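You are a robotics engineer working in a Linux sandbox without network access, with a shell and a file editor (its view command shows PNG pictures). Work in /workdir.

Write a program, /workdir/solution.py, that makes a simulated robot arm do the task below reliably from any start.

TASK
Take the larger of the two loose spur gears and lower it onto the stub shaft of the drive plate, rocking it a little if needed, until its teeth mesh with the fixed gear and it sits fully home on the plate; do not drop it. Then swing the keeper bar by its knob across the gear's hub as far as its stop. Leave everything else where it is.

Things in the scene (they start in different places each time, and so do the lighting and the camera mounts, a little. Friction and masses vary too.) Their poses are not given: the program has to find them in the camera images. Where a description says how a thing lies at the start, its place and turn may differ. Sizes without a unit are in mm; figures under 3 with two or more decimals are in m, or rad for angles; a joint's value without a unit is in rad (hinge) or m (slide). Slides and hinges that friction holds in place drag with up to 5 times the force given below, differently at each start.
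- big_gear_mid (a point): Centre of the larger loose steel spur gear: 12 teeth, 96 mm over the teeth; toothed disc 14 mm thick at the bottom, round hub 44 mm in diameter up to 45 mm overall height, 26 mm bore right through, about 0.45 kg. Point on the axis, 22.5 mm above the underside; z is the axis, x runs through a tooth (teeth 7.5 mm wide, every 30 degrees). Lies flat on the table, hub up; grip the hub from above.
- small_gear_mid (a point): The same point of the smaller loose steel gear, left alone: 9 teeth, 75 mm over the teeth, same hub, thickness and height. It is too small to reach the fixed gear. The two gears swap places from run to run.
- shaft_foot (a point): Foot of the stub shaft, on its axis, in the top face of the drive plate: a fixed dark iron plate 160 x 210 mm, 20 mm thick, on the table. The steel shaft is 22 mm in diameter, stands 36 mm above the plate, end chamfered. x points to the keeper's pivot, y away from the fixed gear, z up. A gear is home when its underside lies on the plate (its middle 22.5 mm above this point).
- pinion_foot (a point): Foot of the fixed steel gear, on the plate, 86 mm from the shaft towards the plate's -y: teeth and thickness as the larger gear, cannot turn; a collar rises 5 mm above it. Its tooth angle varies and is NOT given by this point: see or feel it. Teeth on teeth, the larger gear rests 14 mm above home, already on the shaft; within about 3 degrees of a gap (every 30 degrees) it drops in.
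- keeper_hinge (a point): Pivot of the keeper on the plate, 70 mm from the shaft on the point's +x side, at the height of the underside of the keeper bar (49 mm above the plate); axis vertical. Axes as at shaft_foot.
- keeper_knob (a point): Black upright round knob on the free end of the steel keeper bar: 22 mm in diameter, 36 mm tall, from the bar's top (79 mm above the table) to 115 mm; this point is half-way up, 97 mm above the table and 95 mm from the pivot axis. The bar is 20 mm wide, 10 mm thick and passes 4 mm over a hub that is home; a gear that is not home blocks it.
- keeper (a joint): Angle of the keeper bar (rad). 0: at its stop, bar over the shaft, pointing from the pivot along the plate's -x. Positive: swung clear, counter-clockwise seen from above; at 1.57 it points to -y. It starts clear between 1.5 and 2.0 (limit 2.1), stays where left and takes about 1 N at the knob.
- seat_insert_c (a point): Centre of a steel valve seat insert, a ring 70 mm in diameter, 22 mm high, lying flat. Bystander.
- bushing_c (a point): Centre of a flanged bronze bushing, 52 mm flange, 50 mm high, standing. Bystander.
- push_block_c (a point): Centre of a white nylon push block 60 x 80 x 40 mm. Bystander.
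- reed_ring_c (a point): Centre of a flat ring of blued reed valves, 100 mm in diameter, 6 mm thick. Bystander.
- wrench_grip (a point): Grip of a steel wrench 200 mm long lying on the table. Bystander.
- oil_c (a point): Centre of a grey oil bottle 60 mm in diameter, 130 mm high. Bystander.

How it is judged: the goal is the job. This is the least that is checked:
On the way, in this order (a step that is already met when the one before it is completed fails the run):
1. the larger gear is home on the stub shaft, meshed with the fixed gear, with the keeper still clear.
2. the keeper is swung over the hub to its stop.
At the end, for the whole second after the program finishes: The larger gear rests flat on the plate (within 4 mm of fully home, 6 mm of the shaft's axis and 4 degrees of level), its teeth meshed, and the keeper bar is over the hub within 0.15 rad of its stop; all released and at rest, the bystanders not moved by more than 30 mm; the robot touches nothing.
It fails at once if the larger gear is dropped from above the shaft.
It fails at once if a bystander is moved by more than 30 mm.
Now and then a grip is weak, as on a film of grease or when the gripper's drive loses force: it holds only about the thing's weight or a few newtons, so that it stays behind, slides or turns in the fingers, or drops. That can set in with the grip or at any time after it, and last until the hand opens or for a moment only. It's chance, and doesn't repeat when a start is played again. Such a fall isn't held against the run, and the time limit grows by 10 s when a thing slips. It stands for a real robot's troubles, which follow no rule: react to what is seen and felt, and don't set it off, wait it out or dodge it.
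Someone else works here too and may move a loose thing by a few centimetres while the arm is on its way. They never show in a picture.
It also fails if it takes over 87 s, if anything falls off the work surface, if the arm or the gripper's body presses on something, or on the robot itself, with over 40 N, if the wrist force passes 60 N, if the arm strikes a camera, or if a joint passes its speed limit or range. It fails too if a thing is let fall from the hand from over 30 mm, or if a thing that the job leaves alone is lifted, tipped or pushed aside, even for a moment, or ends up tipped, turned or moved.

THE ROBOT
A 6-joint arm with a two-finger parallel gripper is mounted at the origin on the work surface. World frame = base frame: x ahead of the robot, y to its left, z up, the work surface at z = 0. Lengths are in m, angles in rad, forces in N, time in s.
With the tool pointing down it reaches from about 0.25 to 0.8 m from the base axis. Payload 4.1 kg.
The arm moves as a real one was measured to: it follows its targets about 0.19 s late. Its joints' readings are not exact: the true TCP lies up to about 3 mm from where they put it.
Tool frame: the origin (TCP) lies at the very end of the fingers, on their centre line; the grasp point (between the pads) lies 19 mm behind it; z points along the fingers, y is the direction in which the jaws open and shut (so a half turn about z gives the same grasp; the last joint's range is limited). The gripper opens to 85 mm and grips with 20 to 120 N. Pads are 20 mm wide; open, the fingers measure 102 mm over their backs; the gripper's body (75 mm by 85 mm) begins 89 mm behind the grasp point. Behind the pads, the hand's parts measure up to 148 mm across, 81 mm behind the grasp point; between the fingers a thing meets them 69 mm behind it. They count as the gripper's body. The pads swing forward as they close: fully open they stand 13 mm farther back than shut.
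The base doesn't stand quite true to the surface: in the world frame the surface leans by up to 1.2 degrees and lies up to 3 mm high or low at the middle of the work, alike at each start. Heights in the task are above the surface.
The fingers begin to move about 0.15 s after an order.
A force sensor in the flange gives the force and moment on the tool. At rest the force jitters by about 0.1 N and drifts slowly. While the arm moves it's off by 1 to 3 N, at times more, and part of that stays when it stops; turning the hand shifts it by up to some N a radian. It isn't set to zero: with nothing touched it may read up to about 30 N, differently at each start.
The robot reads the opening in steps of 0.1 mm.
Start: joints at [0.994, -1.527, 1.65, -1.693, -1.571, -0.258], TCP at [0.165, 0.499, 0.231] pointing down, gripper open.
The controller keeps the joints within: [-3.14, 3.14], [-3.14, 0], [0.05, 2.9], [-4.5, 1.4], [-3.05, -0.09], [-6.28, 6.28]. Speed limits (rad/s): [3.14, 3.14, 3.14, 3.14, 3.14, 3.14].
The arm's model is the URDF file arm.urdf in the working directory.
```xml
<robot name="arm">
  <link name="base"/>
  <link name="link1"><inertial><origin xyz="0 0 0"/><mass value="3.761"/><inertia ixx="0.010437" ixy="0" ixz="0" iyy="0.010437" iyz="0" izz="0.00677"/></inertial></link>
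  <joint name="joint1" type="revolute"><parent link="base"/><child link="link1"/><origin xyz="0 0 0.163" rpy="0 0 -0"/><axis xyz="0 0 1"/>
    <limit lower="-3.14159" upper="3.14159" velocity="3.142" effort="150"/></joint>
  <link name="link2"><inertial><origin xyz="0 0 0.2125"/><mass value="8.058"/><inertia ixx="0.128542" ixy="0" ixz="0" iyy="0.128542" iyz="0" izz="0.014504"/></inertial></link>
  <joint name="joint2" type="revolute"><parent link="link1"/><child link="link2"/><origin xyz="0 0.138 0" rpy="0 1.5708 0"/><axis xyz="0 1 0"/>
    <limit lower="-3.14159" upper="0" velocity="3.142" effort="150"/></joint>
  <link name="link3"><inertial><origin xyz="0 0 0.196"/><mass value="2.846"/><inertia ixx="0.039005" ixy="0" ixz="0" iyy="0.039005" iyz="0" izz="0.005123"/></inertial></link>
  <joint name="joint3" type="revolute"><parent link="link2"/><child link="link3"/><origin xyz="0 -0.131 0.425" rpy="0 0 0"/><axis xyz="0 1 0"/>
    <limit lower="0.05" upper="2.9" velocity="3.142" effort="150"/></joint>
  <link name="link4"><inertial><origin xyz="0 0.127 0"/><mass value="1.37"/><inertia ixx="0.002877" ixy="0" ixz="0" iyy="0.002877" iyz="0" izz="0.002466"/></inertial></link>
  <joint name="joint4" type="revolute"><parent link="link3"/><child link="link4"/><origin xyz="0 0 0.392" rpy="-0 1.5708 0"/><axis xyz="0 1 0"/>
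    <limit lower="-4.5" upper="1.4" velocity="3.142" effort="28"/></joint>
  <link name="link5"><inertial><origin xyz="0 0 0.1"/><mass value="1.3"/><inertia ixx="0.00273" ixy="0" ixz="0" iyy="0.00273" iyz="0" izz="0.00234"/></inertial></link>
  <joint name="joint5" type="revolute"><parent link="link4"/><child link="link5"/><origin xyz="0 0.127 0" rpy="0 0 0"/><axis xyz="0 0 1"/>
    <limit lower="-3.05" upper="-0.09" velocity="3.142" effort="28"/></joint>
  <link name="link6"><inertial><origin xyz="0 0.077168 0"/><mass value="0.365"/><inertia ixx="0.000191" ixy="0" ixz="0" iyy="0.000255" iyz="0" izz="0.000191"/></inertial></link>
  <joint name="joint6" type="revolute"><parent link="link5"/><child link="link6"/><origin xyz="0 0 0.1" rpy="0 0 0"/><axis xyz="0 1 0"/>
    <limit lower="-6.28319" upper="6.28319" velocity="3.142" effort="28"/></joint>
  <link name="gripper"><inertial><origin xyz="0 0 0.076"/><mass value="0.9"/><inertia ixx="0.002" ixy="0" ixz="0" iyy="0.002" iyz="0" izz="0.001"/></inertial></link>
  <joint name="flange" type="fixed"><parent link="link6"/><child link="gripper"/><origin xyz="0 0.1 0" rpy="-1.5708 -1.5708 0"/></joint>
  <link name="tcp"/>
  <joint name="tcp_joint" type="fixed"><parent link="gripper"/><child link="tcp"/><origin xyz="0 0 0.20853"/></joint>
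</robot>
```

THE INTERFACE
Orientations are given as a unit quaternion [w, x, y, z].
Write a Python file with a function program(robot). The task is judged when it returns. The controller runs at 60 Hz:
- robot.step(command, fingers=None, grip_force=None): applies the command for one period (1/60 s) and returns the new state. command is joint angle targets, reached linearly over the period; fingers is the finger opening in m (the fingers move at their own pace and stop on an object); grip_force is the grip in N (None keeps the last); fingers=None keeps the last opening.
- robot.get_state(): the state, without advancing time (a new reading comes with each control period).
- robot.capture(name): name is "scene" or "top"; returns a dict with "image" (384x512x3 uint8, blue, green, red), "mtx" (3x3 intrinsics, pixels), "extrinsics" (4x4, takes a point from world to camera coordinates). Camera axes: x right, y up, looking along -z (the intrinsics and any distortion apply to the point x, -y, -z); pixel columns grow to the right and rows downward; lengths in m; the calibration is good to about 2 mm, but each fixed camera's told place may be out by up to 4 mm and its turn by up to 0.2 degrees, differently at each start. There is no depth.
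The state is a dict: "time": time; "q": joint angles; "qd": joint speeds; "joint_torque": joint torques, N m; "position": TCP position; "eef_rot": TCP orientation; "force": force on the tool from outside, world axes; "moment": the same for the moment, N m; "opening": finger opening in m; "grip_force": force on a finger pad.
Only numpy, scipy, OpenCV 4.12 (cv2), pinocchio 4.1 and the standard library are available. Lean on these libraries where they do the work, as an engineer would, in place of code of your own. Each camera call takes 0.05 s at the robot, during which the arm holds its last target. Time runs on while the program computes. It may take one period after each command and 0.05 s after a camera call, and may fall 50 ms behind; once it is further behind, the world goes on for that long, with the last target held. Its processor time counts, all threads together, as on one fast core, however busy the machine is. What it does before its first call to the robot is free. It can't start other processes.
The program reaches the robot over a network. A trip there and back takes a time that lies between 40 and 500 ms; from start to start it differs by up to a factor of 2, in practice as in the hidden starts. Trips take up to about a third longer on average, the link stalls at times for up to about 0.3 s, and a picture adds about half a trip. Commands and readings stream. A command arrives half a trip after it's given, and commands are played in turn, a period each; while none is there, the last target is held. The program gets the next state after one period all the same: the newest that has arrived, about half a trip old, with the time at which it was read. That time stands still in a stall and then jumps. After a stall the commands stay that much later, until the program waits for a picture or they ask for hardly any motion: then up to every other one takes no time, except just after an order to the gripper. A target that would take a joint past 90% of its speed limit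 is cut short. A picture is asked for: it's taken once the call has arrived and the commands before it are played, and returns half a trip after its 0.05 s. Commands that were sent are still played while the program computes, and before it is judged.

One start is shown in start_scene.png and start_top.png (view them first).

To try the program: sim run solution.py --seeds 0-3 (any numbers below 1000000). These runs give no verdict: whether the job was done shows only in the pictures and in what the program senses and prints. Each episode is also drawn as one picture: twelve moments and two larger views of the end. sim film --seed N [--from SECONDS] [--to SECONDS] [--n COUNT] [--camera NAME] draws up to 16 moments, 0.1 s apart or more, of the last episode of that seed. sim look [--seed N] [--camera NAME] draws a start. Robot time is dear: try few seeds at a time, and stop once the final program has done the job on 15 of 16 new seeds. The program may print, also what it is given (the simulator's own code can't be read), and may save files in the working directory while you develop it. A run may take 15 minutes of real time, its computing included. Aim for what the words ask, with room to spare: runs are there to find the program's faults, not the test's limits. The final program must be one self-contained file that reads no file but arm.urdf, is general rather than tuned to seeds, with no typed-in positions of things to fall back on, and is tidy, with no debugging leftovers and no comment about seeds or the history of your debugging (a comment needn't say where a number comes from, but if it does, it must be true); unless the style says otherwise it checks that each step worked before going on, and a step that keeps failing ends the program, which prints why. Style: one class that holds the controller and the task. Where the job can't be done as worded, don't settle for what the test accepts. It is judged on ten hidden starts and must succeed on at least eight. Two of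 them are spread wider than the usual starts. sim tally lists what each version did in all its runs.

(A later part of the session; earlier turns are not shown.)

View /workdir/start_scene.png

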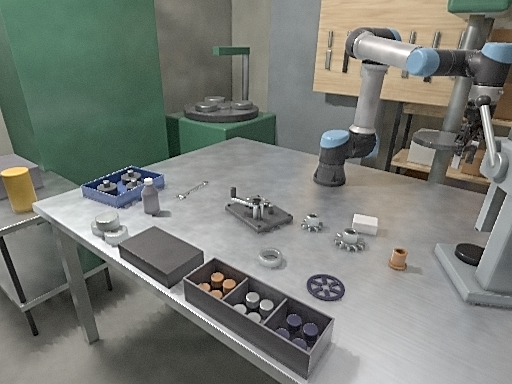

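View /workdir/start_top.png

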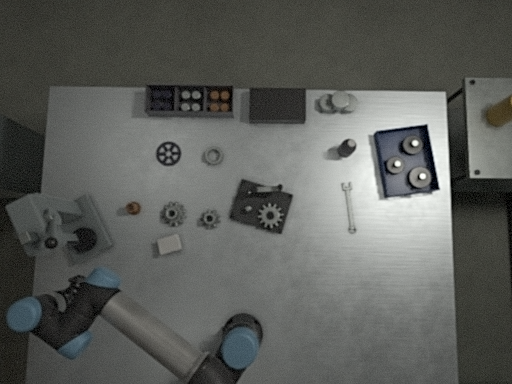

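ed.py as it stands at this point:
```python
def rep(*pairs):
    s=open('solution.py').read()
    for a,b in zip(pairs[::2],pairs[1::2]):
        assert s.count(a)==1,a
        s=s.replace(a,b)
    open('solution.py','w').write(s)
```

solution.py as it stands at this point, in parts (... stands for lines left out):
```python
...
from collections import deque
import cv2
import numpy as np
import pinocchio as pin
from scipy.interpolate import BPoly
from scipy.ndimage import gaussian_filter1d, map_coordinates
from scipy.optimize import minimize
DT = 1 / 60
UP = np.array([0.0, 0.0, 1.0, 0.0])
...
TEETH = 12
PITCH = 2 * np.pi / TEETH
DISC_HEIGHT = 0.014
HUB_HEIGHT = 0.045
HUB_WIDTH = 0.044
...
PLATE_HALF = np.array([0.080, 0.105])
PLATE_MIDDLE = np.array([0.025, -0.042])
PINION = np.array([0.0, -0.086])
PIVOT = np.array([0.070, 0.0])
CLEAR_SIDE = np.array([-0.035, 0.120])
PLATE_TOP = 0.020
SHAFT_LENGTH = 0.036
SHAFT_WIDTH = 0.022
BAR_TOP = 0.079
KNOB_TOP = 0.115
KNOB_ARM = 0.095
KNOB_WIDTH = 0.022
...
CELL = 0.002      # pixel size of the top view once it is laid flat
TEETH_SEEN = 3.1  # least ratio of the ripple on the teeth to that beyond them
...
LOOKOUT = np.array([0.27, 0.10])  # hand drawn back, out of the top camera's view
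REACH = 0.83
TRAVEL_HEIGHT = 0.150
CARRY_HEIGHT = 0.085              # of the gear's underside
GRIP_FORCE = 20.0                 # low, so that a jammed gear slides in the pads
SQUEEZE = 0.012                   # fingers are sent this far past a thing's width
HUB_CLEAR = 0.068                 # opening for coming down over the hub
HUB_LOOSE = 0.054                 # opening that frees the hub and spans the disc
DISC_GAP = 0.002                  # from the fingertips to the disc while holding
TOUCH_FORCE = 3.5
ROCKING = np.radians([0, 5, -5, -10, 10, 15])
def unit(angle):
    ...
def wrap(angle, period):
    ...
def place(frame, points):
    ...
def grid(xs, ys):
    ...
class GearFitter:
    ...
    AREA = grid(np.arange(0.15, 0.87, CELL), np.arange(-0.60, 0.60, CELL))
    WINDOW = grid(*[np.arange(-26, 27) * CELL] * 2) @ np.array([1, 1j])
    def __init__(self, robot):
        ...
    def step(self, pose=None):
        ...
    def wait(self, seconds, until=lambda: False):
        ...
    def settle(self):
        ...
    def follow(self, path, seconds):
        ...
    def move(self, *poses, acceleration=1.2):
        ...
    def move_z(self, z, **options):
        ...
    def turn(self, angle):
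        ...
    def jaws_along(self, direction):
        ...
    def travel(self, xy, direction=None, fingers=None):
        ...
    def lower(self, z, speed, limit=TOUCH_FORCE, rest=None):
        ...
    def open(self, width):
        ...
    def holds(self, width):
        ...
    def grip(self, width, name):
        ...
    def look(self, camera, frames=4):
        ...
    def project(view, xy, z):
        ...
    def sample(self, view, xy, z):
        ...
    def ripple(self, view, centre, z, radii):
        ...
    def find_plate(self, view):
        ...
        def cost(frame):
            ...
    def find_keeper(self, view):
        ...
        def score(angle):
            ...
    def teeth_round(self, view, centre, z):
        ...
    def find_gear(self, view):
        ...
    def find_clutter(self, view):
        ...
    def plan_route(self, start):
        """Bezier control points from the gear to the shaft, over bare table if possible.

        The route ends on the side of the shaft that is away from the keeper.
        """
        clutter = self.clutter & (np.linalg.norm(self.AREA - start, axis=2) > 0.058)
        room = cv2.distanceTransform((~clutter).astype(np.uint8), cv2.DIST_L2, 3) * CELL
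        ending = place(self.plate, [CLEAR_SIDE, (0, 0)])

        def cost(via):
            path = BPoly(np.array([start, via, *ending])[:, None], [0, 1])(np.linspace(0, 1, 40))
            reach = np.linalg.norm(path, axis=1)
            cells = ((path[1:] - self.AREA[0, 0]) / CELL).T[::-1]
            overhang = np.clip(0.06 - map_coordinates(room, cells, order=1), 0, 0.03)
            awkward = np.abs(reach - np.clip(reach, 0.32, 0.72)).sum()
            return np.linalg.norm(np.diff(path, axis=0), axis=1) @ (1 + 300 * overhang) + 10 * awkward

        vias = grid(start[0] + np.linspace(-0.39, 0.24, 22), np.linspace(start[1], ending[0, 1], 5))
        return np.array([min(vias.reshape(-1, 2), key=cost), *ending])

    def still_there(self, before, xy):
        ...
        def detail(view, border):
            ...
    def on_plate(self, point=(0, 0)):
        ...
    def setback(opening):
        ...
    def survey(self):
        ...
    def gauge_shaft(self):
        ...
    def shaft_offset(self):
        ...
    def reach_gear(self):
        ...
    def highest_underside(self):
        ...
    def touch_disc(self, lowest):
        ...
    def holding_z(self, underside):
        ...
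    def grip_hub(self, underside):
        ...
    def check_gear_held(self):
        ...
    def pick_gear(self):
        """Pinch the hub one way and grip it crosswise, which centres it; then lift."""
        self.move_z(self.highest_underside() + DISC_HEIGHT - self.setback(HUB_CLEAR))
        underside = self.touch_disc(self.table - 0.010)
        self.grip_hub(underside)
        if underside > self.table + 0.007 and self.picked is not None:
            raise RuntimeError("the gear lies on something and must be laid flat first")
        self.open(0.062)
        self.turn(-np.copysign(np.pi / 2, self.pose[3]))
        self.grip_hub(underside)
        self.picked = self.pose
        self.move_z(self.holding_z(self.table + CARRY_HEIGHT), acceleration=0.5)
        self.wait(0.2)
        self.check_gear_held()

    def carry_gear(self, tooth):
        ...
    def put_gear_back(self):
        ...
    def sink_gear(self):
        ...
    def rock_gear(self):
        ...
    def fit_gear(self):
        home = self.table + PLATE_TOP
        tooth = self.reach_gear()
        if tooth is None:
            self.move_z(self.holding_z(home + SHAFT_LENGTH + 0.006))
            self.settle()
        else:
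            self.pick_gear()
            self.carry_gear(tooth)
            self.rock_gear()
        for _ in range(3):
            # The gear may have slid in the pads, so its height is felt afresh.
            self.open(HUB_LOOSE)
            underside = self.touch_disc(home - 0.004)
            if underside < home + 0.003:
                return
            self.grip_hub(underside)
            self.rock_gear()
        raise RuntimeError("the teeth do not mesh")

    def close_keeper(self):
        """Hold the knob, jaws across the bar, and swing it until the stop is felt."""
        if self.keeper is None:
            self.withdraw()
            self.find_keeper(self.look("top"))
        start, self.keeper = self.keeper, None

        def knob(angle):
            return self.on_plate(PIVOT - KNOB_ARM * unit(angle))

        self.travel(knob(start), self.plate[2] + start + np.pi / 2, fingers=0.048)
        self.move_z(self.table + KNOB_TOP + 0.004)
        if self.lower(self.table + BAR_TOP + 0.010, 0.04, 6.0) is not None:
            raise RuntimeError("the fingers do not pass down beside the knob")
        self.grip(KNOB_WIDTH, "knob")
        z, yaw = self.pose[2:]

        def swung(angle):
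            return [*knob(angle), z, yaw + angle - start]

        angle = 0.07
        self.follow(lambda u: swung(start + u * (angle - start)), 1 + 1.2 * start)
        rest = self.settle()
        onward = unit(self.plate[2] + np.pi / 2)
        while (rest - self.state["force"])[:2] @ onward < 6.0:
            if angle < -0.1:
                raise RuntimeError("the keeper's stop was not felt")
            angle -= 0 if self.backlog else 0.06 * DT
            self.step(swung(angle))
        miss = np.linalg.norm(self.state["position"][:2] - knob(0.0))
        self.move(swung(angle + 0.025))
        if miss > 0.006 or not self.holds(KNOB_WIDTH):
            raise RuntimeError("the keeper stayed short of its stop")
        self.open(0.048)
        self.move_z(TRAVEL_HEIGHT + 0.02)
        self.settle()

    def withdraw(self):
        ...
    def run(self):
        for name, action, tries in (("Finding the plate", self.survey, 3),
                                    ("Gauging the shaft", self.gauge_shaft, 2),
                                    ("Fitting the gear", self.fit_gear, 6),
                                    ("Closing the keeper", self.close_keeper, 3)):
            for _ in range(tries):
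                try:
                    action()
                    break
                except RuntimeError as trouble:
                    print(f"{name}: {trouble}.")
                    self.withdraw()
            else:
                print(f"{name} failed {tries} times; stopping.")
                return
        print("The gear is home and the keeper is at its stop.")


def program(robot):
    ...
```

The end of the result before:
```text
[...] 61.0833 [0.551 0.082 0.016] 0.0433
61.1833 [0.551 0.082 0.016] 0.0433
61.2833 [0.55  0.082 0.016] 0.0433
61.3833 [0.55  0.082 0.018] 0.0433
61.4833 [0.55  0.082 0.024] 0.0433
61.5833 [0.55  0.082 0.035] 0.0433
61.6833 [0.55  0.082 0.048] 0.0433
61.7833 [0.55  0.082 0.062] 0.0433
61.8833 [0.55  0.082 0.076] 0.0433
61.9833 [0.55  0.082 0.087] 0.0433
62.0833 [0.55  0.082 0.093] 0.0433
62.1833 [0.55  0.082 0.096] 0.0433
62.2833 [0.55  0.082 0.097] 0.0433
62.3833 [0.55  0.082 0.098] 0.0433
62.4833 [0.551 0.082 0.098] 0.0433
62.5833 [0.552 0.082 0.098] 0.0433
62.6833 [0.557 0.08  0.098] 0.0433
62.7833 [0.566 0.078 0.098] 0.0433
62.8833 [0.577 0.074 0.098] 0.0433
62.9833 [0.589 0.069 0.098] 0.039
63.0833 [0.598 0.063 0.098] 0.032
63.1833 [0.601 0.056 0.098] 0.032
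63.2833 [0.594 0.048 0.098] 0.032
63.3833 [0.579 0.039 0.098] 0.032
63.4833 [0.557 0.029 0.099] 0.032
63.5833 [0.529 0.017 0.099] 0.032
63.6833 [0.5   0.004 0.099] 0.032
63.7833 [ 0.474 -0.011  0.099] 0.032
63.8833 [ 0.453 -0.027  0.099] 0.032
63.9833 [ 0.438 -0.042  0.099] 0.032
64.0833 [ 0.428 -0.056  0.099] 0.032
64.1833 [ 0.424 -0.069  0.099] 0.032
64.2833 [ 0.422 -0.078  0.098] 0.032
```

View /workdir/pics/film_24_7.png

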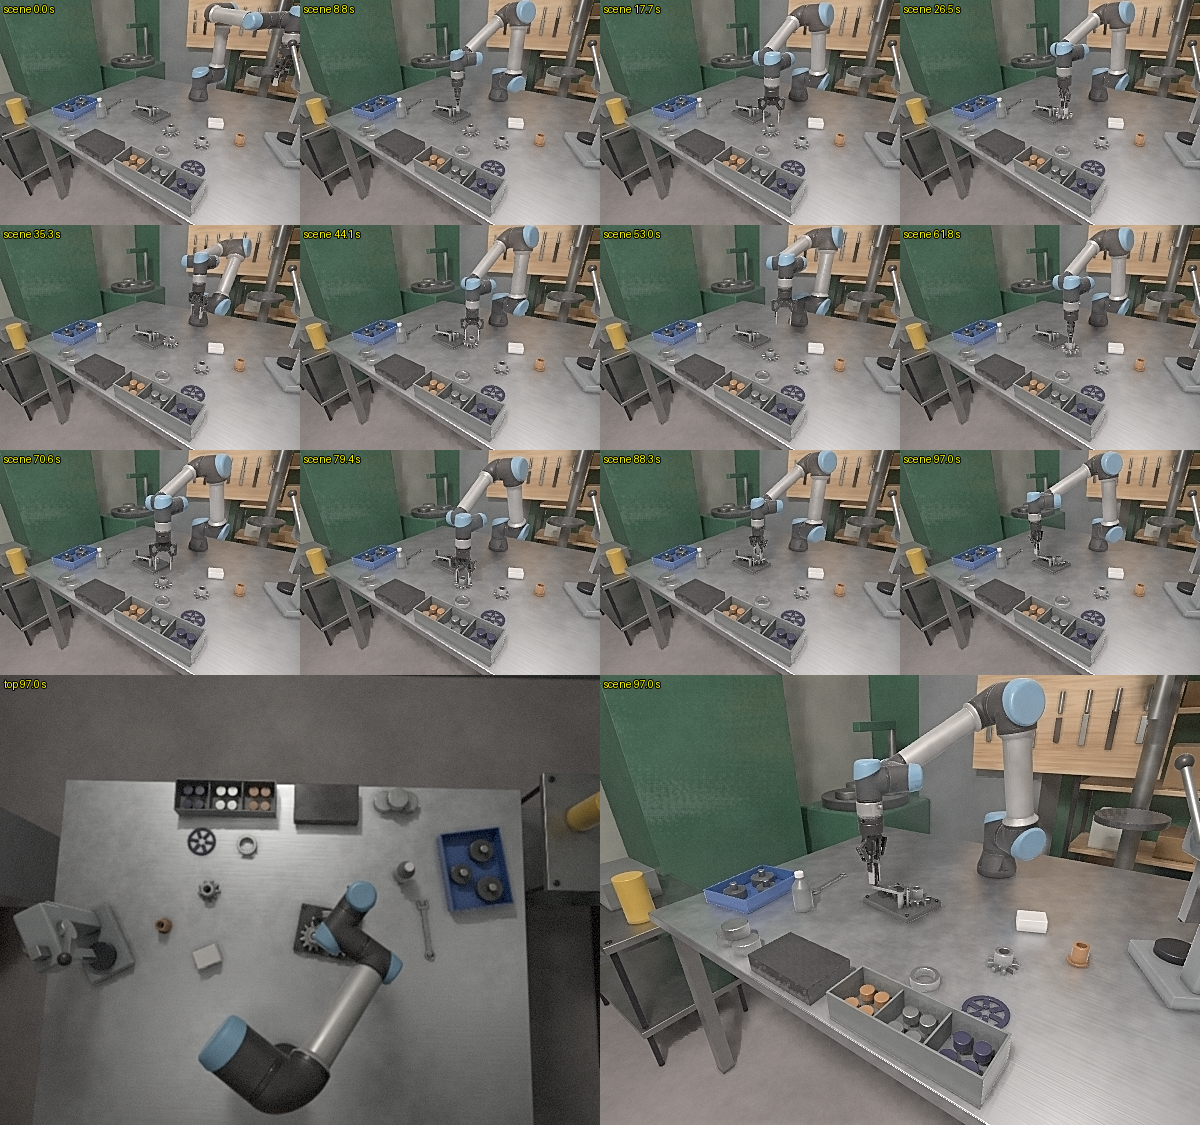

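```bash
cd /workdir; python3 - <<'E'
from ed import rep
rep('''        clutter = self.clutter & (np.linalg.norm(self.AREA - start, axis=2) > 0.058)
''','''        self.clutter &= np.linalg.norm(self.AREA - start, axis=2) > 0.08  # gear and its shadow
''','(~clutter)','(~self.clutter)',
'''            self.grip_hub(underside)
            self.rock_gear()
''','''            self.grip_hub(underside)
            self.move_z(self.pose[2] + 0.007)  # off the teeth, so that a cocked gear levels
            self.rock_gear()
''',
'''home + 0.003:
''','''home + 0.003:
                print(f"The gear is home, felt at {(underside - home) * 1e3:+.1f} mm.")
''',
'''        self.move_z(TRAVEL_HEIGHT + 0.02)
        self.settle()
''','''        self.move_z(TRAVEL_HEIGHT + 0.02)
        self.settle()
        print(f"The keeper is at its stop, felt {miss * 1e3:.1f} mm from where expected.")
''',
'''        print("The gear is home and the keeper is at its stop.")
''','',
'angle = 0.07','angle = 0.06','1 + 1.2 * start','0.8 + start')
E
(cat solution.py; echo "MODE='b'"; sed '/#INJECT/r inject.txt' addon.py) > inj.py; sim run inj.py --seeds 6; cat solution.py; awk 'length>100' solution.py
```

```text
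seed 6: ran (75.83 s, 0.07 s of it while the program computed)
  peaks (forces smoothed over 0.04 s; joint_speed as a share of its limit): {'wrist_N': 29.72, 'joint_speed': 0.7}
  printed:
    0.0 survey [ 0.4316 -0.1833 -0.0706  1.8   ]
    14.6 gauge_shaft [0.0012 0.0041 0.0006]
       clarity 3.7 [ 0.5315 -0.0051]
    14.6 find_gear [ 0.5315 -0.0051 -0.2486]
    18.4 still_there True
    21.0 touch_disc 0.0015
    26.4 pick_gear None
    32.2 sink_gear 0.0153
    Fitting the gear: injected.
       clarity 6.3 [ 0.4316 -0.1833]
    43.8 touch_disc 0.0336
    47.7 sink_gear 0.0186
    50.6 sink_gear 0.0186
    53.7 sink_gear 0.0186
    56.8 sink_gear 0.0183
    62.8 touch_disc 0.0208
    The gear is home, felt at +0.8 mm.
    The keeper is at its stop, felt 0.9 mm from where expected.
    74.4 close_keeper None
    data/r_75451_4339.pkl
seed 6 drawn, picture: /workdir/pics/film_25_6.png
1 run
"""Fit the larger spur gear on the drive plate's shaft and close the keeper.

The top camera gives places and tooth angles. Its calibration is coarser than
the bore's clearance, so the fingers gauge the shaft by touch and centre the
gear in the hand before it is carried over.

The tool always points down. A pose is [x, y, z, yaw] of the TCP, where yaw is
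the direction in which the jaws open. Units: m, rad, N, s.
"""
from collections import deque

import cv2
import numpy as np
import pinocchio as pin
from scipy.interpolate import BPoly
from scipy.ndimage import gaussian_filter1d, map_coordinates
from scipy.optimize import minimize

DT = 1 / 60
UP = np.array([0.0, 0.0, 1.0, 0.0])

# The larger gear.
TEETH = 12
PITCH = 2 * np.pi / TEETH
DISC_HEIGHT = 0.014
HUB_HEIGHT = 0.045
HUB_WIDTH = 0.044

# The drive plate: places from the shaft's foot, heights from the table.
PLATE_HALF = np.array([0.080, 0.105])
PLATE_MIDDLE = np.array([0.025, -0.042])
PINION = np.array([0.0, -0.086])
PIVOT = np.array([0.070, 0.0])
CLEAR_SIDE = np.array([-0.035, 0.120])
PLATE_TOP = 0.020
SHAFT_LENGTH = 0.036
SHAFT_WIDTH = 0.022
BAR_TOP = 0.079
KNOB_TOP = 0.115
KNOB_ARM = 0.095
KNOB_WIDTH = 0.022

# Vision.
CELL = 0.002      # pixel size of the top view once it is laid flat
TEETH_SEEN = 3.1  # least ratio of the ripple on the teeth to that beyond them

# Handling.
LOOKOUT = np.array([0.27, 0.10])  # hand drawn back, out of the top camera's view
REACH = 0.83
TRAVEL_HEIGHT = 0.150
CARRY_HEIGHT = 0.085              # of the gear's underside
GRIP_FORCE = 20.0                 # low, so that a jammed gear slides in the pads
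SQUEEZE = 0.012                   # fingers are sent this far past a thing's width
HUB_CLEAR = 0.068                 # opening for coming down over the hub
HUB_LOOSE = 0.054                 # opening that frees the hub and spans the disc
DISC_GAP = 0.002                  # from the fingertips to the disc while holding
TOUCH_FORCE = 3.5
ROCKING = np.radians([0, 5, -5, -10, 10, 15])


def unit(angle):
    return np.stack([np.cos(angle), np.sin(angle)], axis=-1)


def wrap(angle, period):
    return (angle + period / 2) % period - period / 2


def place(frame, points):
    """World xy of points given in the planar frame [x, y, yaw]."""
    axes = unit(frame[2] + np.array([0, np.pi / 2]))
    return frame[:2] + np.asarray(points) @ axes


def grid(xs, ys):
    return np.stack(np.meshgrid(xs, ys), axis=-1)


class GearFitter:
    """Controller and task. A step that does not work raises RuntimeError."""

    # The ground searched in the top view, and a filter window at the same scale.
    AREA = grid(np.arange(0.15, 0.87, CELL), np.arange(-0.60, 0.60, CELL))
    WINDOW = grid(*[np.arange(-26, 27) * CELL] * 2) @ np.array([1, 1j])

    def __init__(self, robot):
        self.model = pin.buildModelFromUrdf("arm.urdf")
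        self.data = self.model.createData()
        self.tcp = self.model.getFrameId("tcp")
        self.robot = robot
        self.state = robot.get_state()
        self.q = np.array(self.state["q"])
        pin.framesForwardKinematics(self.model, self.data, self.q)
        tool = self.data.oMf[self.tcp]
        yaw = np.arctan2(tool.rotation[1, 1], tool.rotation[0, 1])
        self.pose = np.r_[tool.translation, yaw]
        self.fingers = 0.085
        self.forces = deque([self.state["force"]], maxlen=6)
        self.stale = 0            # periods since the last new reading
        self.backlog = 0          # commands that a stall has left in the queue
        self.plate = None         # shaft's foot [x, y, yaw] as the camera sees it
        self.shift = np.zeros(2)  # from the camera's xy to the arm's
        self.table = 0.0          # height of the table under the plate
        self.mesh_angle = None    # tooth angle at which the gear drops in
        self.clutter = None       # where in AREA things lie
        self.route = None         # control points of the way to the shaft
        self.picked = None        # pose in which the gear was gripped
        self.keeper = None        # keeper angle, None when it must be seen again

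    # ------------------------------------------------------------------ motion

    def step(self, pose=None):
        """Command a pose, or the last one again, for one period."""
        if pose is not None:
            self.pose = np.array(pose, float)
            c, s = unit(self.pose[3])
            goal = pin.SE3(np.array([[-s, c, 0], [c, s, 0], [0, 0, -1]]), self.pose[:3])
            for _ in range(3):
                pin.framesForwardKinematics(self.model, self.data, self.q)
                error = pin.log6(self.data.oMf[self.tcp].actInv(goal)).vector
                jacobian = pin.computeFrameJacobian(self.model, self.data, self.q, self.tcp)
                self.q = self.q + np.linalg.solve(jacobian, error)
        before = self.state["time"]
        self.state = self.robot.step(self.q, self.fingers, GRIP_FORCE)
        self.forces.append(self.state["force"])
        self.stale = self.stale + 1 if self.state["time"] == before else 0
        self.backlog = self.backlog + 1 if self.stale > 1 else max(self.backlog - 1, 0)

    def wait(self, seconds, until=lambda: False):
        """Hold still for a time (stalls not counted) or until a condition holds."""
        while seconds > 0 and not until():
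            self.step()
            seconds -= 0 if self.backlog else DT

    def settle(self):
        """Let the arm arrive; return the force read at rest."""
        self.wait(1.0, lambda: np.abs(self.state["q"] - self.q).max() < 0.004
                  and np.linalg.norm(self.state["position"] - self.pose[:3]) < 0.001)
        self.wait(0.12)
        return np.mean(self.forces, axis=0)

    def follow(self, path, seconds):
        """Run through path(0..1) with minimum-jerk timing."""
        for u in np.linspace(0, 1, int(seconds / DT) + 2)[1:]:
            self.step(path(u ** 3 * (10 - 15 * u + 6 * u * u)))

    def move(self, *poses, acceleration=1.2):
        """Go to the last pose along the Bezier curve that the others shape."""
        points = np.array([self.pose, *poses])
        length = np.linalg.norm(np.diff(points[:, :3], axis=0), axis=1).sum()
        turn = np.ptp(points[:, 3]) + np.ptp(np.arctan2(points[:, 1], points[:, 0]))
        seconds = max(np.sqrt(5.8 * length / acceleration), turn, np.sqrt(turn))
        self.follow(BPoly(points[:, None, :], [0, 1]), seconds)

    def move_z(self, z, **options):
        self.move(self.pose + UP * (z - self.pose[2]), **options)

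    def turn(self, angle):
        self.move(self.pose + [0, 0, 0, angle])

    def jaws_along(self, direction):
        """The nearest yaw with the jaws in a direction, not winding the wrist up."""
        yaw = self.pose[3] + wrap(direction - self.pose[3], np.pi)
        return yaw - np.pi * np.sign(yaw) if abs(yaw) > 2.6 else yaw

    def travel(self, xy, direction=None, fingers=None):
        """Rise above everything on the table, then go across."""
        if self.pose[2] < TRAVEL_HEIGHT:
            self.move_z(TRAVEL_HEIGHT)
        if fingers is not None:
            self.fingers = fingers
        yaw = self.pose[3] if direction is None else self.jaws_along(direction)
        self.move([*xy, TRAVEL_HEIGHT, yaw])

    def lower(self, z, speed, limit=TOUCH_FORCE, rest=None):
        """Go down to z. On touching, back off and return the height; else None.

        The target never leads the arm by much and pauses while the link stalls,
        which bounds how hard the hand can press before it learns of a contact.
        """
        rest = self.settle() if rest is None else rest
        for _ in range(int((3 * abs(self.pose[2] - z) / speed + 2) / DT)):
            if self.state["force"][2] - rest[2] > limit:
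                touched = self.state["position"][2]
                self.step(self.pose + UP * (touched + 0.001 - self.pose[2]))
                return touched
            if self.state["position"][2] < z + 0.0003:
                break
            advance = not self.backlog and self.state["position"][2] - self.pose[2] < 0.3 * speed
            self.step(self.pose - UP * advance * np.clip(self.pose[2] - z + 0.0003, 0, speed * DT))
        return None

    def open(self, width):
        self.fingers = width
        self.wait(1.5, lambda: abs(self.state["opening"] - width) < 0.001)

    def holds(self, width):
        return abs(self.state["opening"] - width) < 0.7 * SQUEEZE

    def grip(self, width, name):
        """Close on a thing of known width and check that it is there."""
        self.fingers = width - SQUEEZE
        self.wait(1.2, lambda: self.state["grip_force"] > 0.7 * GRIP_FORCE)
        self.wait(0.15)
        if not self.holds(width):
            raise RuntimeError(f"the fingers closed to {self.state['opening'] * 1e3:.0f} mm, "
                               f"not on the {name}")

    # ------------------------------------------------------------------ vision

    def look(self, camera, frames=4):
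        """A view whose image is the log brightness of a few averaged frames."""
        shots = [self.robot.capture(camera) for _ in range(frames)]
        grey = sum(cv2.cvtColor(shot["image"].astype(np.float32), cv2.COLOR_BGR2GRAY)
                   for shot in shots)
        return dict(shots[0], image=np.log(grey / frames + 5))

    @staticmethod
    def project(view, xy, z):
        """Pixels of points on the level plane at height z."""
        m = view["mtx"] @ np.diag([1, -1, -1]) @ view["extrinsics"][:3]
        homography = np.c_[m[:, :2], m[:, 2] * z + m[:, 3]]
        return cv2.perspectiveTransform(xy.reshape(1, -1, 2), homography).reshape(xy.shape)

    def sample(self, view, xy, z):
        pixels = self.project(view, xy, z)
        return map_coordinates(view["image"], [pixels[..., 1], pixels[..., 0]],
                               order=1, mode="nearest")

    def ripple(self, view, centre, z, radii):
        """Local complex amplitude of a tooth-pitch ripple, as [radius, bearing]."""
        bearings = np.arange(144) * np.pi / 72
        rings = self.sample(view, centre + radii[:, None, None] * unit(bearings), z)
        rings = rings - gaussian_filter1d(rings, 6, mode="wrap")
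        return gaussian_filter1d(rings * np.exp(1j * TEETH * bearings), 9, mode="wrap")

    def find_plate(self, view):
        """Find the fixed gear by its teeth, then fit the plate's outline round it."""
        teeth_top = PLATE_TOP + DISC_HEIGHT
        flat = self.sample(view, self.AREA, teeth_top)
        ring = np.exp(-((np.abs(self.WINDOW) - 0.042) / 0.005) ** 2)
        kernel = ring / ring.sum() * np.exp(1j * TEETH * np.angle(self.WINDOW))
        ripple = np.hypot(cv2.filter2D(flat, -1, kernel.real), cv2.filter2D(flat, -1, kernel.imag))
        pinion = self.AREA.reshape(-1, 2)[ripple.argmax()]

        normals = unit(np.arange(4) * np.pi / 2)[:, None]
        along = np.linspace(-0.9, 0.9, 40)[:, None] * normals[..., ::-1]
        edges = PLATE_MIDDLE + (normals + along) * PLATE_HALF
        probes = np.array([edges - 0.002 * normals, edges + 0.002 * normals])

        def cost(frame):
            inside, outside = self.sample(view, place(frame, probes), PLATE_TOP)
            return float(np.mean(inside - outside))

        guess = min((np.r_[place(np.r_[pinion, yaw], -PINION), yaw]
                     for yaw in np.arange(-np.pi, np.pi, 0.03)), key=cost)
        simplex = guess + np.vstack([np.zeros(3), np.diag([0.002, 0.002, 0.02])])
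        fit = minimize(cost, guess, method="Nelder-Mead", options={"initial_simplex": simplex})
        if ripple.max() < 0.1 or fit.fun > -0.1:
            raise RuntimeError("the drive plate is not in sight")
        self.plate = fit.x
        teeth = self.ripple(view, place(self.plate, PINION), teeth_top, np.linspace(0.038, 0.046, 5))
        tooth = np.angle(teeth.sum()) / TEETH
        # A gap of the loose gear mirrors a fixed tooth across the line of contact.
        self.mesh_angle = 2 * self.plate[2] - tooth + PITCH / 2

    def find_keeper(self, view):
        """Find the angle at which a bright bar ends in a dark knob."""
        pivot = place(self.plate, PIVOT)
        reach = np.linspace(0.018, 0.072, 19)
        bar, sides = grid(reach, [-0.006, 0, 0.006]), grid(reach, [-0.014, 0.014])
        knob = [KNOB_ARM, 0] + 0.006 * unit(np.arange(8) * np.pi / 4)

        def score(angle):
            frame = np.r_[pivot, self.plate[2] + np.pi + angle]
            bright = np.percentile(self.sample(view, place(frame, bar), BAR_TOP), 20)
            return (2 * bright - self.sample(view, place(frame, sides), BAR_TOP).mean()
                    - self.sample(view, place(frame, knob), KNOB_TOP).mean())

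        angle = max(np.arange(0, 2.12, 0.02), key=score)
        if score(angle) < 0.4:
            raise RuntimeError("the keeper is not in sight")
        self.keeper = angle

    def teeth_round(self, view, centre, z):
        """How clearly the larger gear's teeth stand round a centre, and the angle of one."""
        ripple = self.ripple(view, centre, z, np.linspace(0.033, 0.061, 15))
        roots, teeth, tips, beyond = ripple[:3], ripple[3:8], ripple[6:9], ripple[10:]
        inner, outer = np.median(np.linalg.norm([teeth, beyond], axis=1), axis=1)
        # Teeth are lighter than the shade at their roots and darker than the table at their tips.
        regular = roots.mean() - tips.mean()
        return (inner + abs(regular)) / (outer + 0.01), np.angle(regular) / TEETH

    def find_gear(self, view):
        """Place and tooth angle of the dark bore that has twelve teeth round it."""
        flat = self.sample(view, self.AREA, HUB_HEIGHT)
        radius = np.abs(self.WINDOW)
        rim, bore = np.abs(radius - 0.018) < 0.001, radius < 0.008
        depth = cv2.erode(flat, rim.astype(np.uint8)) - cv2.filter2D(flat, -1, bore / bore.sum())
        depth[np.linalg.norm(self.AREA - place(self.plate, PINION), axis=2) < 0.015] = 0
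        depth[np.linalg.norm(self.AREA, axis=2) > REACH] = 0
        peaks = (depth > 0.25) & (depth == cv2.dilate(depth, np.ones((21, 21))))
        candidates = []
        for centre in self.AREA[peaks]:
            spot = self.WINDOW[radius < 0.016]
            for _ in range(3):
                points = centre + np.c_[spot.real, spot.imag]
                light = np.exp(self.sample(view, points, HUB_HEIGHT))
                darkness = np.maximum(np.percentile(light, 70) - light, 1e-6)
                centre = np.average(points, axis=0, weights=darkness)
            candidates.append((*self.teeth_round(view, centre, DISC_HEIGHT), *centre))
        clarity, tooth, x, y = max(candidates, default=np.zeros(4))
        if clarity < TEETH_SEEN:
            raise RuntimeError("the larger gear is not in sight")
        return np.array([x, y]), tooth

    def find_clutter(self, view):
        """Mark the ground wherever edges show that something lies there."""
        flat = cv2.GaussianBlur(self.sample(view, self.AREA, PLATE_TOP), (0, 0), 1)
        self.clutter = np.hypot(*np.gradient(flat)) > 0.03

    def plan_route(self, start):
        """Bezier control points from the gear to the shaft, over bare table if possible.

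        The route ends on the side of the shaft that is away from the keeper.
        """
        self.clutter &= np.linalg.norm(self.AREA - start, axis=2) > 0.08  # gear and its shadow
        room = cv2.distanceTransform((~self.clutter).astype(np.uint8), cv2.DIST_L2, 3) * CELL
        ending = place(self.plate, [CLEAR_SIDE, (0, 0)])

        def cost(via):
            path = BPoly(np.array([start, via, *ending])[:, None], [0, 1])(np.linspace(0, 1, 40))
            reach = np.linalg.norm(path, axis=1)
            cells = ((path[1:] - self.AREA[0, 0]) / CELL).T[::-1]
            overhang = np.clip(0.06 - map_coordinates(room, cells, order=1), 0, 0.03)
            awkward = np.abs(reach - np.clip(reach, 0.32, 0.72)).sum()
            return np.linalg.norm(np.diff(path, axis=0), axis=1) @ (1 + 300 * overhang) + 10 * awkward

        vias = grid(start[0] + np.linspace(-0.39, 0.24, 22), np.linspace(start[1], ending[0, 1], 5))
        return np.array([min(vias.reshape(-1, 2), key=cost), *ending])

    def still_there(self, before, xy):
        """Whether the scene camera shows the gear where an earlier view did."""
        now = self.look("scene", 2)
        rim = xy + 0.048 * unit(np.arange(12) * PITCH)
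        pixels = np.vstack([self.project(now, rim, 0.0), self.project(now, xy, HUB_HEIGHT + 0.01)])
        left, top, width, height = cv2.boundingRect(pixels.astype(np.float32))
        middle, margin = (left + (width - 1) / 2, top + (height - 1) / 2), 20

        def detail(view, border):
            patch = cv2.getRectSubPix(view["image"] - cv2.GaussianBlur(view["image"], (0, 0), 2.5),
                                      (width + 2 * border, height + 2 * border), middle)
            return cv2.GaussianBlur(patch, (0, 0), 0.6)

        match = cv2.matchTemplate(detail(now, margin), detail(before, 0), cv2.TM_CCOEFF_NORMED)
        _, likeness, _, peak = cv2.minMaxLoc(match)
        return likeness > 0.6 and np.abs(np.subtract(peak, margin)).max() <= 1

    # -------------------------------------------------------------------- task

    def on_plate(self, point=(0, 0)):
        """The arm's xy for a point of the plate; the shaft by default."""
        return place(self.plate, point) + self.shift

    @staticmethod
    def setback(opening):
        """How far the fingertips stand behind the TCP at an opening."""
        return 0.013 * (opening / 0.085) ** 2.3

    def survey(self):
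        view = self.look("top")
        self.find_plate(view)
        self.find_keeper(view)
        self.find_clutter(view)

    def gauge_shaft(self):
        """Touch the shaft's top, then its side in two directions."""
        top = PLATE_TOP + SHAFT_LENGTH
        self.travel(self.on_plate(), self.plate[2] + np.pi / 4, fingers=0.0)
        self.move_z(top + 0.010)
        touched = self.lower(top - 0.012, 0.0045)
        if touched is None:
            raise RuntimeError("the shaft's top was not felt")
        self.table = touched - top
        self.move_z(touched + 0.003)
        self.open(0.050)
        if self.lower(touched - 0.016, 0.03, 6.0) is not None:
            raise RuntimeError("the fingers do not pass down beside the shaft")
        offset = self.shaft_offset()
        self.turn(np.pi / 2)
        self.shift = self.shift + offset + self.shaft_offset()

    def shaft_offset(self):
        """Close slowly until a pad meets the shaft: its offset along the jaws."""
        self.fingers = 0.044
        rest = self.settle()
        jaws = unit(self.pose[3])
        for _ in range(int(5 / DT)):
            push = (self.state["force"] - rest)[:2] @ jaws
            play = (self.state["opening"] - SHAFT_WIDTH) / 2
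            if play < -0.002:
                break
            if abs(push) > 1.5 or self.state["grip_force"] > 3:
                self.open(0.050)
                return np.sign(push) * max(play + 0.0002, 0) * jaws
            if not self.backlog:
                self.fingers = max(self.fingers - 0.018 * DT, self.state["opening"] - 0.005)
            self.step()
        raise RuntimeError("the shaft was not felt between the fingers")

    def reach_gear(self):
        """Bring the open hand over the gear; return its tooth angle.

        The hand hides the gear from above, so on arrival the scene camera checks
        that nobody has moved it. Returns None if the gear is on the shaft.
        """
        side = self.look("scene", 2)
        top = self.look("top")
        on_shaft = self.teeth_round(top, self.plate[:2], PLATE_TOP + 1.5 * DISC_HEIGHT)[0]
        if self.picked is not None and on_shaft > TEETH_SEEN:
            self.travel(self.on_plate(), self.plate[2] + np.pi / 2, fingers=HUB_CLEAR)
            return None
        xy, tooth = self.find_gear(top)
        self.route = self.plan_route(xy) + self.shift
        sight = xy - np.linalg.inv(side["extrinsics"])[:2, 3]
        self.travel(xy + self.shift, np.arctan2(sight[1], sight[0]) + np.pi / 2, fingers=HUB_CLEAR)
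        self.move_z(self.highest_underside() + HUB_HEIGHT + 0.011)
        self.settle()
        if not self.still_there(side, xy):
            raise RuntimeError("the gear has been moved")
        return tooth

    def highest_underside(self):
        """How high the gear under the hand may lie: one that fell may be on something."""
        fell = self.picked is not None and np.linalg.norm((self.pose - self.picked)[:2]) > 0.015
        return self.table + (0.040 if fell else 0.007)

    def touch_disc(self, lowest):
        """Feel for the disc with the fingers round the hub; return the underside's height."""
        reach = DISC_HEIGHT - self.setback(self.fingers)
        touched = self.lower(lowest + reach, 0.007)
        if touched is None:
            raise RuntimeError("the gear's disc was not felt")
        return touched - reach

    def holding_z(self, underside):
        """TCP height at which the hand holds a gear whose underside is so high."""
        return underside + DISC_HEIGHT + DISC_GAP - self.setback(HUB_WIDTH)

    def grip_hub(self, underside):
        self.move_z(self.holding_z(underside))
        self.settle()
        self.grip(HUB_WIDTH, "hub")

    def check_gear_held(self):
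        if not self.holds(HUB_WIDTH):
            raise RuntimeError("the gear slipped out of the fingers")

    def pick_gear(self):
        """Pinch the hub one way and grip it crosswise, which centres it; then lift."""
        self.move_z(self.highest_underside() + DISC_HEIGHT - self.setback(HUB_CLEAR))
        underside = self.touch_disc(self.table - 0.010)
        self.grip_hub(underside)
        if underside > self.table + 0.007 and self.picked is not None:
            raise RuntimeError("the gear lies on something and must be laid flat first")
        self.open(0.062)
        self.turn(-np.copysign(np.pi / 2, self.pose[3]))
        self.grip_hub(underside)
        self.picked = self.pose
        self.move_z(self.holding_z(self.table + CARRY_HEIGHT), acceleration=0.5)
        self.wait(0.2)
        self.check_gear_held()

    def carry_gear(self, tooth):
        """Bring the gear over the shaft with its teeth lined up to mesh."""
        # Jaws towards the fixed gear: a load on the teeth cannot swivel the hub.
        yaw = self.jaws_along(self.plate[2] + np.pi / 2)
        yaw += wrap(self.mesh_angle - tooth - (yaw - self.pose[3]), PITCH)
        yaws = np.linspace(self.pose[3], yaw, len(self.route) + 1)[1:]
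        self.move(*([*xy, self.pose[2], angle] for xy, angle in zip(self.route, yaws)),
                  acceleration=0.8)

    def put_gear_back(self):
        """Set the gear down where it was picked up, however low it hangs in the hand."""
        self.move_z(self.holding_z(self.table + CARRY_HEIGHT + 0.015), acceleration=0.5)
        self.move([*self.picked[:2], *self.pose[2:]], acceleration=0.8)
        self.move_z(self.picked[2] + HUB_HEIGHT - DISC_HEIGHT, acceleration=0.5)
        self.lower(self.picked[2] - 0.001, 0.018, 9.0)

    def sink_gear(self):
        """Lower the held gear until it rests; return how far above home that seems."""
        home = self.holding_z(self.table + PLATE_TOP)
        rest = self.settle()
        for height, speed in ((SHAFT_LENGTH + 0.002, 0.022), (-0.005, 0.011)):
            self.check_gear_held()
            touched = self.lower(home + height, speed, 7.0, rest)
            if touched is not None:
                self.check_gear_held()
                return touched - home
        raise RuntimeError("the gear met nothing where the plate should be")

    def rock_gear(self):
        """Try turns to either side for as long as teeth seem to land on teeth."""
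        start = self.pose[3]
        self.settle()
        twist = self.state["moment"][2]
        for angle in ROCKING:
            if angle:
                self.move([*self.pose[:2], self.pose[2] + 0.001, start + angle])
                self.settle()
                if abs(self.state["moment"][2] - twist) > 0.25:  # it is in mesh already
                    self.turn(start - self.pose[3])
                    self.settle()
                    return
            height = self.sink_gear()
            if height > SHAFT_LENGTH - 0.005:
                raise RuntimeError("the gear does not go on the shaft")
            if abs(height - DISC_HEIGHT) > 0.006:
                return

    def fit_gear(self):
        home = self.table + PLATE_TOP
        tooth = self.reach_gear()
        if tooth is None:
            self.move_z(self.holding_z(home + SHAFT_LENGTH + 0.006))
            self.settle()
        else:
            self.pick_gear()
            self.carry_gear(tooth)
            self.rock_gear()
        for _ in range(3):
            # The gear may have slid in the pads, so its height is felt afresh.
            self.open(HUB_LOOSE)
            underside = self.touch_disc(home - 0.004)
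            if underside < home + 0.003:
                print(f"The gear is home, felt at {(underside - home) * 1e3:+.1f} mm.")
                return
            self.grip_hub(underside)
            self.move_z(self.pose[2] + 0.007)  # off the teeth, so that a cocked gear levels
            self.rock_gear()
        raise RuntimeError("the teeth do not mesh")

    def close_keeper(self):
        """Hold the knob, jaws across the bar, and swing it until the stop is felt."""
        if self.keeper is None:
            self.withdraw()
            self.find_keeper(self.look("top"))
        start, self.keeper = self.keeper, None

        def knob(angle):
            return self.on_plate(PIVOT - KNOB_ARM * unit(angle))

        self.travel(knob(start), self.plate[2] + start + np.pi / 2, fingers=0.048)
        self.move_z(self.table + KNOB_TOP + 0.004)
        if self.lower(self.table + BAR_TOP + 0.010, 0.04, 6.0) is not None:
            raise RuntimeError("the fingers do not pass down beside the knob")
        self.grip(KNOB_WIDTH, "knob")
        z, yaw = self.pose[2:]

        def swung(angle):
            return [*knob(angle), z, yaw + angle - start]

        angle = 0.06
        self.follow(lambda u: swung(start + u * (angle - start)), 0.8 + start)
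        rest = self.settle()
        onward = unit(self.plate[2] + np.pi / 2)
        while (rest - self.state["force"])[:2] @ onward < 6.0:
            if angle < -0.1:
                raise RuntimeError("the keeper's stop was not felt")
            angle -= 0 if self.backlog else 0.06 * DT
            self.step(swung(angle))
        miss = np.linalg.norm(self.state["position"][:2] - knob(0.0))
        self.move(swung(angle + 0.025))
        if miss > 0.006 or not self.holds(KNOB_WIDTH):
            raise RuntimeError("the keeper stayed short of its stop")
        self.open(0.048)
        self.move_z(TRAVEL_HEIGHT + 0.02)
        self.settle()
        print(f"The keeper is at its stop, felt {miss * 1e3:.1f} mm from where expected.")

    def withdraw(self):
        """Empty the hand and draw it back so that the cameras see the work."""
        if self.picked is not None and self.holds(HUB_WIDTH) and self.fingers < 0.04:
            self.put_gear_back()
        self.open(max(self.state["opening"], HUB_LOOSE))
        self.travel(LOOKOUT)
        self.settle()

    def run(self):
        for name, action, tries in (("Finding the plate", self.survey, 3),
                                    ("Gauging the shaft", self.gauge_shaft, 2),
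                                    ("Fitting the gear", self.fit_gear, 6),
                                    ("Closing the keeper", self.close_keeper, 3)):
            for _ in range(tries):
                try:
                    action()
                    break
                except RuntimeError as trouble:
                    print(f"{name}: {trouble}.")
                    self.withdraw()
            else:
                print(f"{name} failed {tries} times; stopping.")
                return


def program(robot):
    GearFitter(robot).run()
        teeth = self.ripple(view, place(self.plate, PINION), teeth_top, np.linspace(0.038, 0.046, 5))
            return np.linalg.norm(np.diff(path, axis=0), axis=1) @ (1 + 300 * overhang) + 10 * awkward
```

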